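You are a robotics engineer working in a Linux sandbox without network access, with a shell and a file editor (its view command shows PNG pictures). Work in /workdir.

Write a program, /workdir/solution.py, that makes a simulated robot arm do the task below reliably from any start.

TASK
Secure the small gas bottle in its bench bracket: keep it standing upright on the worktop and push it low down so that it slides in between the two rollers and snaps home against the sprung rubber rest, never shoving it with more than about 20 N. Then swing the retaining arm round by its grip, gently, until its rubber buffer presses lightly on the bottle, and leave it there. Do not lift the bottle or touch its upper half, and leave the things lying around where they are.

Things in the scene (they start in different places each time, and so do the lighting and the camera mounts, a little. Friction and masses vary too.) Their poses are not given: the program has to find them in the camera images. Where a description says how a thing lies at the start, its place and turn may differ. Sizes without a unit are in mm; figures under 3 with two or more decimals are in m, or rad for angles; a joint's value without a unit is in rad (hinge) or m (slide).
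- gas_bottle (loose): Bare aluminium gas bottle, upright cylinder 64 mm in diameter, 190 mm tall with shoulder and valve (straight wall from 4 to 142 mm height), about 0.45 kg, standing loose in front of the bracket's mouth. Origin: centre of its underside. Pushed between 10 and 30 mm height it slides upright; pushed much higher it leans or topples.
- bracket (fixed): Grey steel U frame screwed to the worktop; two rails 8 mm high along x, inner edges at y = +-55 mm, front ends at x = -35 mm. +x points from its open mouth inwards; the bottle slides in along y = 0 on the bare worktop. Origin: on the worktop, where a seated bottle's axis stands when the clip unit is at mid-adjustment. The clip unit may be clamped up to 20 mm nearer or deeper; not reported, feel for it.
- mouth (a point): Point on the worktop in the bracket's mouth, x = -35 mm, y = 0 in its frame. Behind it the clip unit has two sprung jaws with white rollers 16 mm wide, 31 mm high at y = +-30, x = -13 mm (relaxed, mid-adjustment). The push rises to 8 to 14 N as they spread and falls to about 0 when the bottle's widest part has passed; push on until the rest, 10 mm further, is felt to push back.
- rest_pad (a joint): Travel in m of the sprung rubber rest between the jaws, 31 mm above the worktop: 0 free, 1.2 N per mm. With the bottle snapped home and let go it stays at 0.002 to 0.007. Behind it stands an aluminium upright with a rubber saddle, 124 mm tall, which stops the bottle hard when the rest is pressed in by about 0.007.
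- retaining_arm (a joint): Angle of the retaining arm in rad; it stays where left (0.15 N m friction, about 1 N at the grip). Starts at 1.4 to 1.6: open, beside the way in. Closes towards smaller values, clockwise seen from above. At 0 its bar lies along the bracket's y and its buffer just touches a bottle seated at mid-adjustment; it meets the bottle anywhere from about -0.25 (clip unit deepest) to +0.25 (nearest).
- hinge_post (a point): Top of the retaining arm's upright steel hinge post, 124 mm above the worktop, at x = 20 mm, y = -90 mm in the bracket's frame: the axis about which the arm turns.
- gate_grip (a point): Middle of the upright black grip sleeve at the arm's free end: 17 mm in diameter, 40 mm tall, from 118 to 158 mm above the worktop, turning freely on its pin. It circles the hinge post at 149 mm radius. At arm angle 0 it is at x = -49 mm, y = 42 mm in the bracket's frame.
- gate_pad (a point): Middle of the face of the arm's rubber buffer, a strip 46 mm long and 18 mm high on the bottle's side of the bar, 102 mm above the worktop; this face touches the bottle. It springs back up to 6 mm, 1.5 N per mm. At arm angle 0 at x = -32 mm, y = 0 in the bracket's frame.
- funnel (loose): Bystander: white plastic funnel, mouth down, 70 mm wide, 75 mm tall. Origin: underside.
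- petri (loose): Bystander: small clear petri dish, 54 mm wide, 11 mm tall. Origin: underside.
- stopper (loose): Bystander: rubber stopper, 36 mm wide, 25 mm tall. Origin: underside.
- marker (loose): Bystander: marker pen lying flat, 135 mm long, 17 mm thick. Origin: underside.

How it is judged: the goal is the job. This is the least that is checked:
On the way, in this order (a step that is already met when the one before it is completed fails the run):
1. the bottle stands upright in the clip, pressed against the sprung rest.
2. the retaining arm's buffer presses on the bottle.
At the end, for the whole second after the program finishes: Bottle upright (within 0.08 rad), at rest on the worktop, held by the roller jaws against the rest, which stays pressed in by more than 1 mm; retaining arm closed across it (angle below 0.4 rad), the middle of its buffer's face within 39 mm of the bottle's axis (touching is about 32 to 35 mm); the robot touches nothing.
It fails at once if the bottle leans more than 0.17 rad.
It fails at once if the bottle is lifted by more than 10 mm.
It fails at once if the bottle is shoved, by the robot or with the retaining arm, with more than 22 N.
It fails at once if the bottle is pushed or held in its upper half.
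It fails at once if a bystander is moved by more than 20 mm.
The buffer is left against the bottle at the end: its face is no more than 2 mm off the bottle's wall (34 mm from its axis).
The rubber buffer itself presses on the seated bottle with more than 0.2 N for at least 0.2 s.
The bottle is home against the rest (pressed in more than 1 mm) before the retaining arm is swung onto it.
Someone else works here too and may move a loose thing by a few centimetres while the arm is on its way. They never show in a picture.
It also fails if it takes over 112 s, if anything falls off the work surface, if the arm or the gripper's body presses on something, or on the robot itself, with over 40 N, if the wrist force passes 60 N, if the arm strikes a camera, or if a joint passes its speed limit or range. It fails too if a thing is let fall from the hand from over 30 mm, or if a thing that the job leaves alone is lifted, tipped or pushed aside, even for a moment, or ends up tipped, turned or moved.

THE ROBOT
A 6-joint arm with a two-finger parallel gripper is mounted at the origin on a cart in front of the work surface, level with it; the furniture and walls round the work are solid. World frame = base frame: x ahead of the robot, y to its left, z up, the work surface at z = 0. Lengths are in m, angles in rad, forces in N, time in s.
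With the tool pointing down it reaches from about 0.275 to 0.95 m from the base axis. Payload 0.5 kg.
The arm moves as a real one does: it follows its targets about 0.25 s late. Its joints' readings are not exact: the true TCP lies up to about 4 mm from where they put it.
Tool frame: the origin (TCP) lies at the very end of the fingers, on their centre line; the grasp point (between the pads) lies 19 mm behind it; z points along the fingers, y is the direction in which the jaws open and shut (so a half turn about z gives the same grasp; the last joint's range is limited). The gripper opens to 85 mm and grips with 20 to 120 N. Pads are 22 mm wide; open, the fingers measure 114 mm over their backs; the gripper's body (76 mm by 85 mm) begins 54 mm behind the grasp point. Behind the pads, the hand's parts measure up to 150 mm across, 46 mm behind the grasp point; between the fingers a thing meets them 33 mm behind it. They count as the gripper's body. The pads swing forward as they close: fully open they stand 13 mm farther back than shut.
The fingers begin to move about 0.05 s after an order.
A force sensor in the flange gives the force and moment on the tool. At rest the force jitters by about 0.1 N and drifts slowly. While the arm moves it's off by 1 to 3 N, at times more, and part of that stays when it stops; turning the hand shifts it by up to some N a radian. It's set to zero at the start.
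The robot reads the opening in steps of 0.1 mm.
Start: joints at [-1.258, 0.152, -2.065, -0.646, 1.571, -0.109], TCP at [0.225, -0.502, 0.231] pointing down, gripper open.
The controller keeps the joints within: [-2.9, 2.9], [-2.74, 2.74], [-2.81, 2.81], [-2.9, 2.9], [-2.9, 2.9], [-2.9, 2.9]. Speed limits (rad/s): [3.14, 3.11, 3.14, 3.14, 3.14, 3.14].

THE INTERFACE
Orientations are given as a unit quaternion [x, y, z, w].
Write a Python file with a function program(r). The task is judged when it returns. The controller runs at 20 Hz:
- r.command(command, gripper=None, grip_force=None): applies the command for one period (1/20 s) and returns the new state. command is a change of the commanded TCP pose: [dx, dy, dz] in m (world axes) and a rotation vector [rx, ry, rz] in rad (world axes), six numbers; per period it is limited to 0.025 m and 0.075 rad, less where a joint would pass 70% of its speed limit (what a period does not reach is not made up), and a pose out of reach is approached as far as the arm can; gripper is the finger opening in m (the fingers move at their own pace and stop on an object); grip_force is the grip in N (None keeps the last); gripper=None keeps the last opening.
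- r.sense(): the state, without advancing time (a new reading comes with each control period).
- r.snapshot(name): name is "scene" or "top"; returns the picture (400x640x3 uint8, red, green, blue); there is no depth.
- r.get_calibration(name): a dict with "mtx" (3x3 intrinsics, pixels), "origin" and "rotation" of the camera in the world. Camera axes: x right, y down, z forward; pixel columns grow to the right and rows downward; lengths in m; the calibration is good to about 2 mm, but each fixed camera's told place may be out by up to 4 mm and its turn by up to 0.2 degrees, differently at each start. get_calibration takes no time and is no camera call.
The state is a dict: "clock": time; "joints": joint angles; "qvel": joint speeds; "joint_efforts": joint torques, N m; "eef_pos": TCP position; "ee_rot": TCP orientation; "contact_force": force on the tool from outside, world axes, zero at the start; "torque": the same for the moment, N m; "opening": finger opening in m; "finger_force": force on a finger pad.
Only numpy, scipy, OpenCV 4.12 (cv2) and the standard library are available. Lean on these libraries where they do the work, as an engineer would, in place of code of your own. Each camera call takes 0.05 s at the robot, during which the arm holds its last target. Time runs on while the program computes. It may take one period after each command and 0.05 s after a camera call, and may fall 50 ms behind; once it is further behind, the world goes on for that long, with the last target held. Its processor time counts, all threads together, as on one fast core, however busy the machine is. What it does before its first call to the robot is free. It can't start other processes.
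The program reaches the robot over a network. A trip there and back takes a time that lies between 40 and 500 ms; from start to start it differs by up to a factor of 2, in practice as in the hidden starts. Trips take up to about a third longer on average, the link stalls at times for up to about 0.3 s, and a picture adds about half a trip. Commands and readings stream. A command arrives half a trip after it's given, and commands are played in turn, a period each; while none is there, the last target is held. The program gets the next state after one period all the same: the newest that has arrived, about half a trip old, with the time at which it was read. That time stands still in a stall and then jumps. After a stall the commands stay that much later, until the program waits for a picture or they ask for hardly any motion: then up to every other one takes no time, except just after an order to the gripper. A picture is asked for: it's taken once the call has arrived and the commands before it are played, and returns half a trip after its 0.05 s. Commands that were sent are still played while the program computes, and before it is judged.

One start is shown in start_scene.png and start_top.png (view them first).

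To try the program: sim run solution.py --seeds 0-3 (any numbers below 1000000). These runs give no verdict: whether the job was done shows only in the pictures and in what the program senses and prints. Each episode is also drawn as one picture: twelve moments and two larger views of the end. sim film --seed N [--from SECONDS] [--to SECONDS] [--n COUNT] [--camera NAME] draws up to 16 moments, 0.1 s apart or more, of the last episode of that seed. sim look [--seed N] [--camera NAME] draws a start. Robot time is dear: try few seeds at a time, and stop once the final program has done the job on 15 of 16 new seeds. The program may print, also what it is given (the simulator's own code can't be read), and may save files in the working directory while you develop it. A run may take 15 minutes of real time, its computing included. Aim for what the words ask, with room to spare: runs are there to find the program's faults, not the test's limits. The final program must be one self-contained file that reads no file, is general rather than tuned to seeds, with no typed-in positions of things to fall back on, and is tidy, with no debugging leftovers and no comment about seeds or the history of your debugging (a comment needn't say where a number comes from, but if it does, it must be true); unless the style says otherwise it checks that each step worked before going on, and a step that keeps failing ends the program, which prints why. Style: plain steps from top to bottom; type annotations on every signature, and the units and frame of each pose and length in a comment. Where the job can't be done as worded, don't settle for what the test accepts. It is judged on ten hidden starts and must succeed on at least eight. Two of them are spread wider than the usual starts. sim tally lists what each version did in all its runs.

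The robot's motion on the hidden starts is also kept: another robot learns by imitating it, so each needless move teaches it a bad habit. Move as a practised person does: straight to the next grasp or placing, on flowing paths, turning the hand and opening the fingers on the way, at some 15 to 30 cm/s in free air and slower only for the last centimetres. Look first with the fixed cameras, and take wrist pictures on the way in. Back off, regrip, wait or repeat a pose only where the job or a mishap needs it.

View /workdir/start_scene.png

View /workdir/start_top.png

```bash
cd /workdir; ls -la; sim --help; sim run --help; sim look --help; sim film --help; nproc; python3 -V
```

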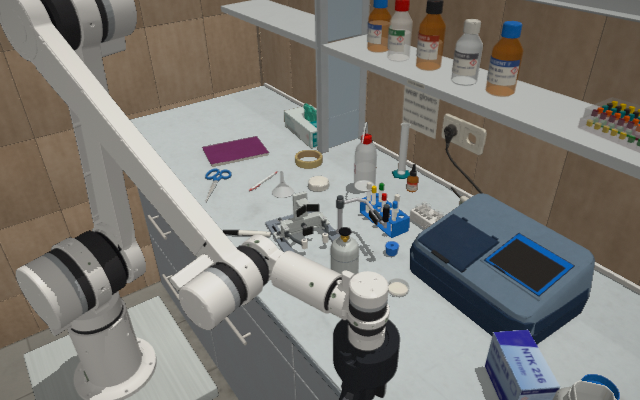

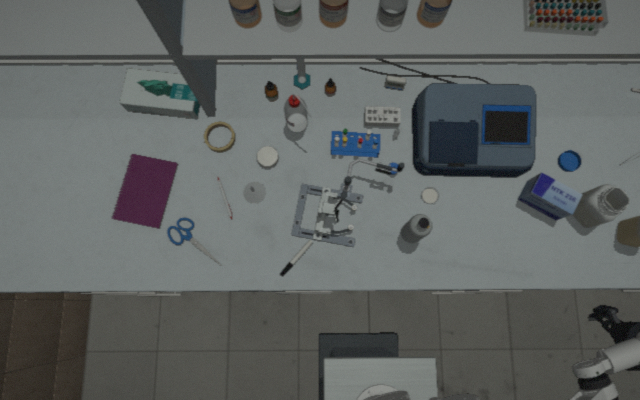

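```text
total 712
drwxr-xr-x  3 agent agent   4096 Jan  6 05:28 .
drwxr-xr-x 23 root  root    4096 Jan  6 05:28 ..
drwxr-xr-x  2 agent agent   4096 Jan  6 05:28 pics
-rw-r--r--  1 agent agent 348785 Jan  1  1970 start_scene.png
-rw-r--r--  1 agent agent 363578 Jan  1  1970 start_top.png
usage: sim [-h] {run,look,film,tally} ...

positional arguments:
  {run,look,film,tally}

options:
  -h, --help            show this help message and exit
usage: sim run [-h] [--seeds SEEDS] [--film] program

positional arguments:
  program

options:
  -h, --help     show this help message and exit
  --seeds SEEDS
  --film
usage: sim look [-h] [--seed SEED] [--camera CAMERA]

options:
  -h, --help       show this help message and exit
  --seed SEED
  --camera CAMERA
usage: sim film [-h] [--seed SEED] [--from START] [--to STOP] [--n N]
                [--camera CAMERA]

options:
  -h, --help       show this help message and exit
  --seed SEED
  --from START
  --to STOP
  --n N
  --camera CAMERA
4
Python 3.13.15
```

```bash
cd /workdir; mkdir -p data; cat > grab.py <<'E'
import numpy as np, cv2, pickle, time
def program(r):
    s=r.sense(); print(s)
    d={'s':s}
    for n in ('scene','top'):
        d[n]=r.snapshot(n); d[n+'_cal']=r.get_calibration(n); print(d[n+'_cal'], r.sense()['clock'])
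    d['top2']=r.snapshot('top')
    pickle.dump(d,open('data/g_%d.pkl'%time.time_ns(),'wb'))
E
sim run grab.py --seeds 0-1; ls data pics; sim look --seed 2 --camera top; python3 -c "import matplotlib; print(1)"
```

```text
seed 0: ran (2.09 s)
  peaks (forces smoothed over 0.04 s; joint_speed as a share of its limit): {'wrist_N': 0.08, 'joint_speed': 0.0}
  printed:
    {'clock': 0.0, 'joints': array([-1.2582158 ,  0.15213774, -2.0658315 , -0.64534367,  1.57079858,
           -0.10924132]), 'qvel': array([ 0.00108374, -0.00061523, -0.00237487,  0.00011995, -0.0013242 ,
           -0.00012349]), 'joint_efforts': array([ 1.22128535e-02, -1.28381104e+01,  1.25965497e+01, -2.05734051e+00,
           -8.12093503e-04,  6.38465864e-03]), 'eef_pos': array([ 0.22502387, -0.50130687,  0.23065309]), 'ee_rot': array([ 8.39470697e-01, -5.43404188e-01, -7.08322794e-04, -5.78628966e-04]), 'contact_force': array([0., 0., 0.]), 'torque': array([-3.86736481e-05, -5.44150584e-04,  3.29162347e-04]), 'finger_force': 0.0, 'opening': 0.08537600000000001}
    {'mtx': array([[500.58680569,   0.        , 315.2895858 ],
           [  0.        , 500.58680569, 200.6196155 ],
           [  0.        ,   0.        ,   1.        ]]), 'origin': array([-0.02780588, -0.78682083,  0.82600274]), 'rotation': array([ 0.84062776, -0.26064268,  0.12628786, -0.45766989])} 0.2
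    {'mtx': array([[476.03875292,   0.        , 323.01603531],
           [  0.        , 476.03875292, 196.34473444],
           [  0.        ,   0.        ,   1.        ]]), 'origin': array([0.33029039, 0.16842767, 1.39364698]), 'rotation': array([ 0.70511347, -0.70212283,  0.07090704, -0.06935927])} 0.4583
seed 1: ran (2.16 s)
  peaks (forces smoothed over 0.04 s; joint_speed as a share of its limit): {'wrist_N': 0.08, 'joint_speed': 0.0}
  printed:
    {'clock': 0.0, 'joints': array([-1.25819636,  0.15215557, -2.06585861, -0.64536303,  1.57080407,
           -0.10918989]), 'qvel': array([-0.00044266,  0.00046078, -0.00204932,  0.00094674,  0.0029233 ,
            0.00180248]), 'joint_efforts': array([  0.01572464, -12.85934612,  12.60456477,  -2.05493553,
             0.01708317,   0.01498756]), 'eef_pos': array([ 0.22503201, -0.5012937 ,  0.23063331]), 'ee_rot': array([ 8.39461994e-01, -5.43417611e-01, -7.16525330e-04, -5.88813388e-04]), 'contact_force': array([0., 0., 0.]), 'torque': array([0.00630701, 0.00420443, 0.00237655]), 'finger_force': 0.0, 'opening': 0.08537600000000001}
    {'mtx': array([[500.58680569,   0.        , 315.2895858 ],
           [  0.        , 500.58680569, 200.6196155 ],
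           [  0.        ,   0.        ,   1.        ]]), 'origin': array([-0.01250001, -0.76902019,  0.83058731]), 'rotation': array([ 0.84233316, -0.25361829,  0.13584518, -0.45573972])} 0.2083
    {'mtx': array([[476.03875292,   0.        , 323.01603531],
           [  0.        , 476.03875292, 196.34473444],
           [  0.        ,   0.        ,   1.        ]]), 'origin': array([0.33254018, 0.15698211, 1.39075121]), 'rotation': array([-0.69781053,  0.710981  , -0.06371934,  0.05921422])} 0.4833
2 run
data:
g_1799213371497016857.pkl
g_1799213371529505915.pkl

pics:
picture: /workdir/pics/look_1.png
Traceback (most recent call last):
  File "<string>", line 1, in <module>
    import matplotlib; print(1)
    ^^^^^^^^^^^^^^^^^
ModuleNotFoundError: No module named 'matplotlib'
```

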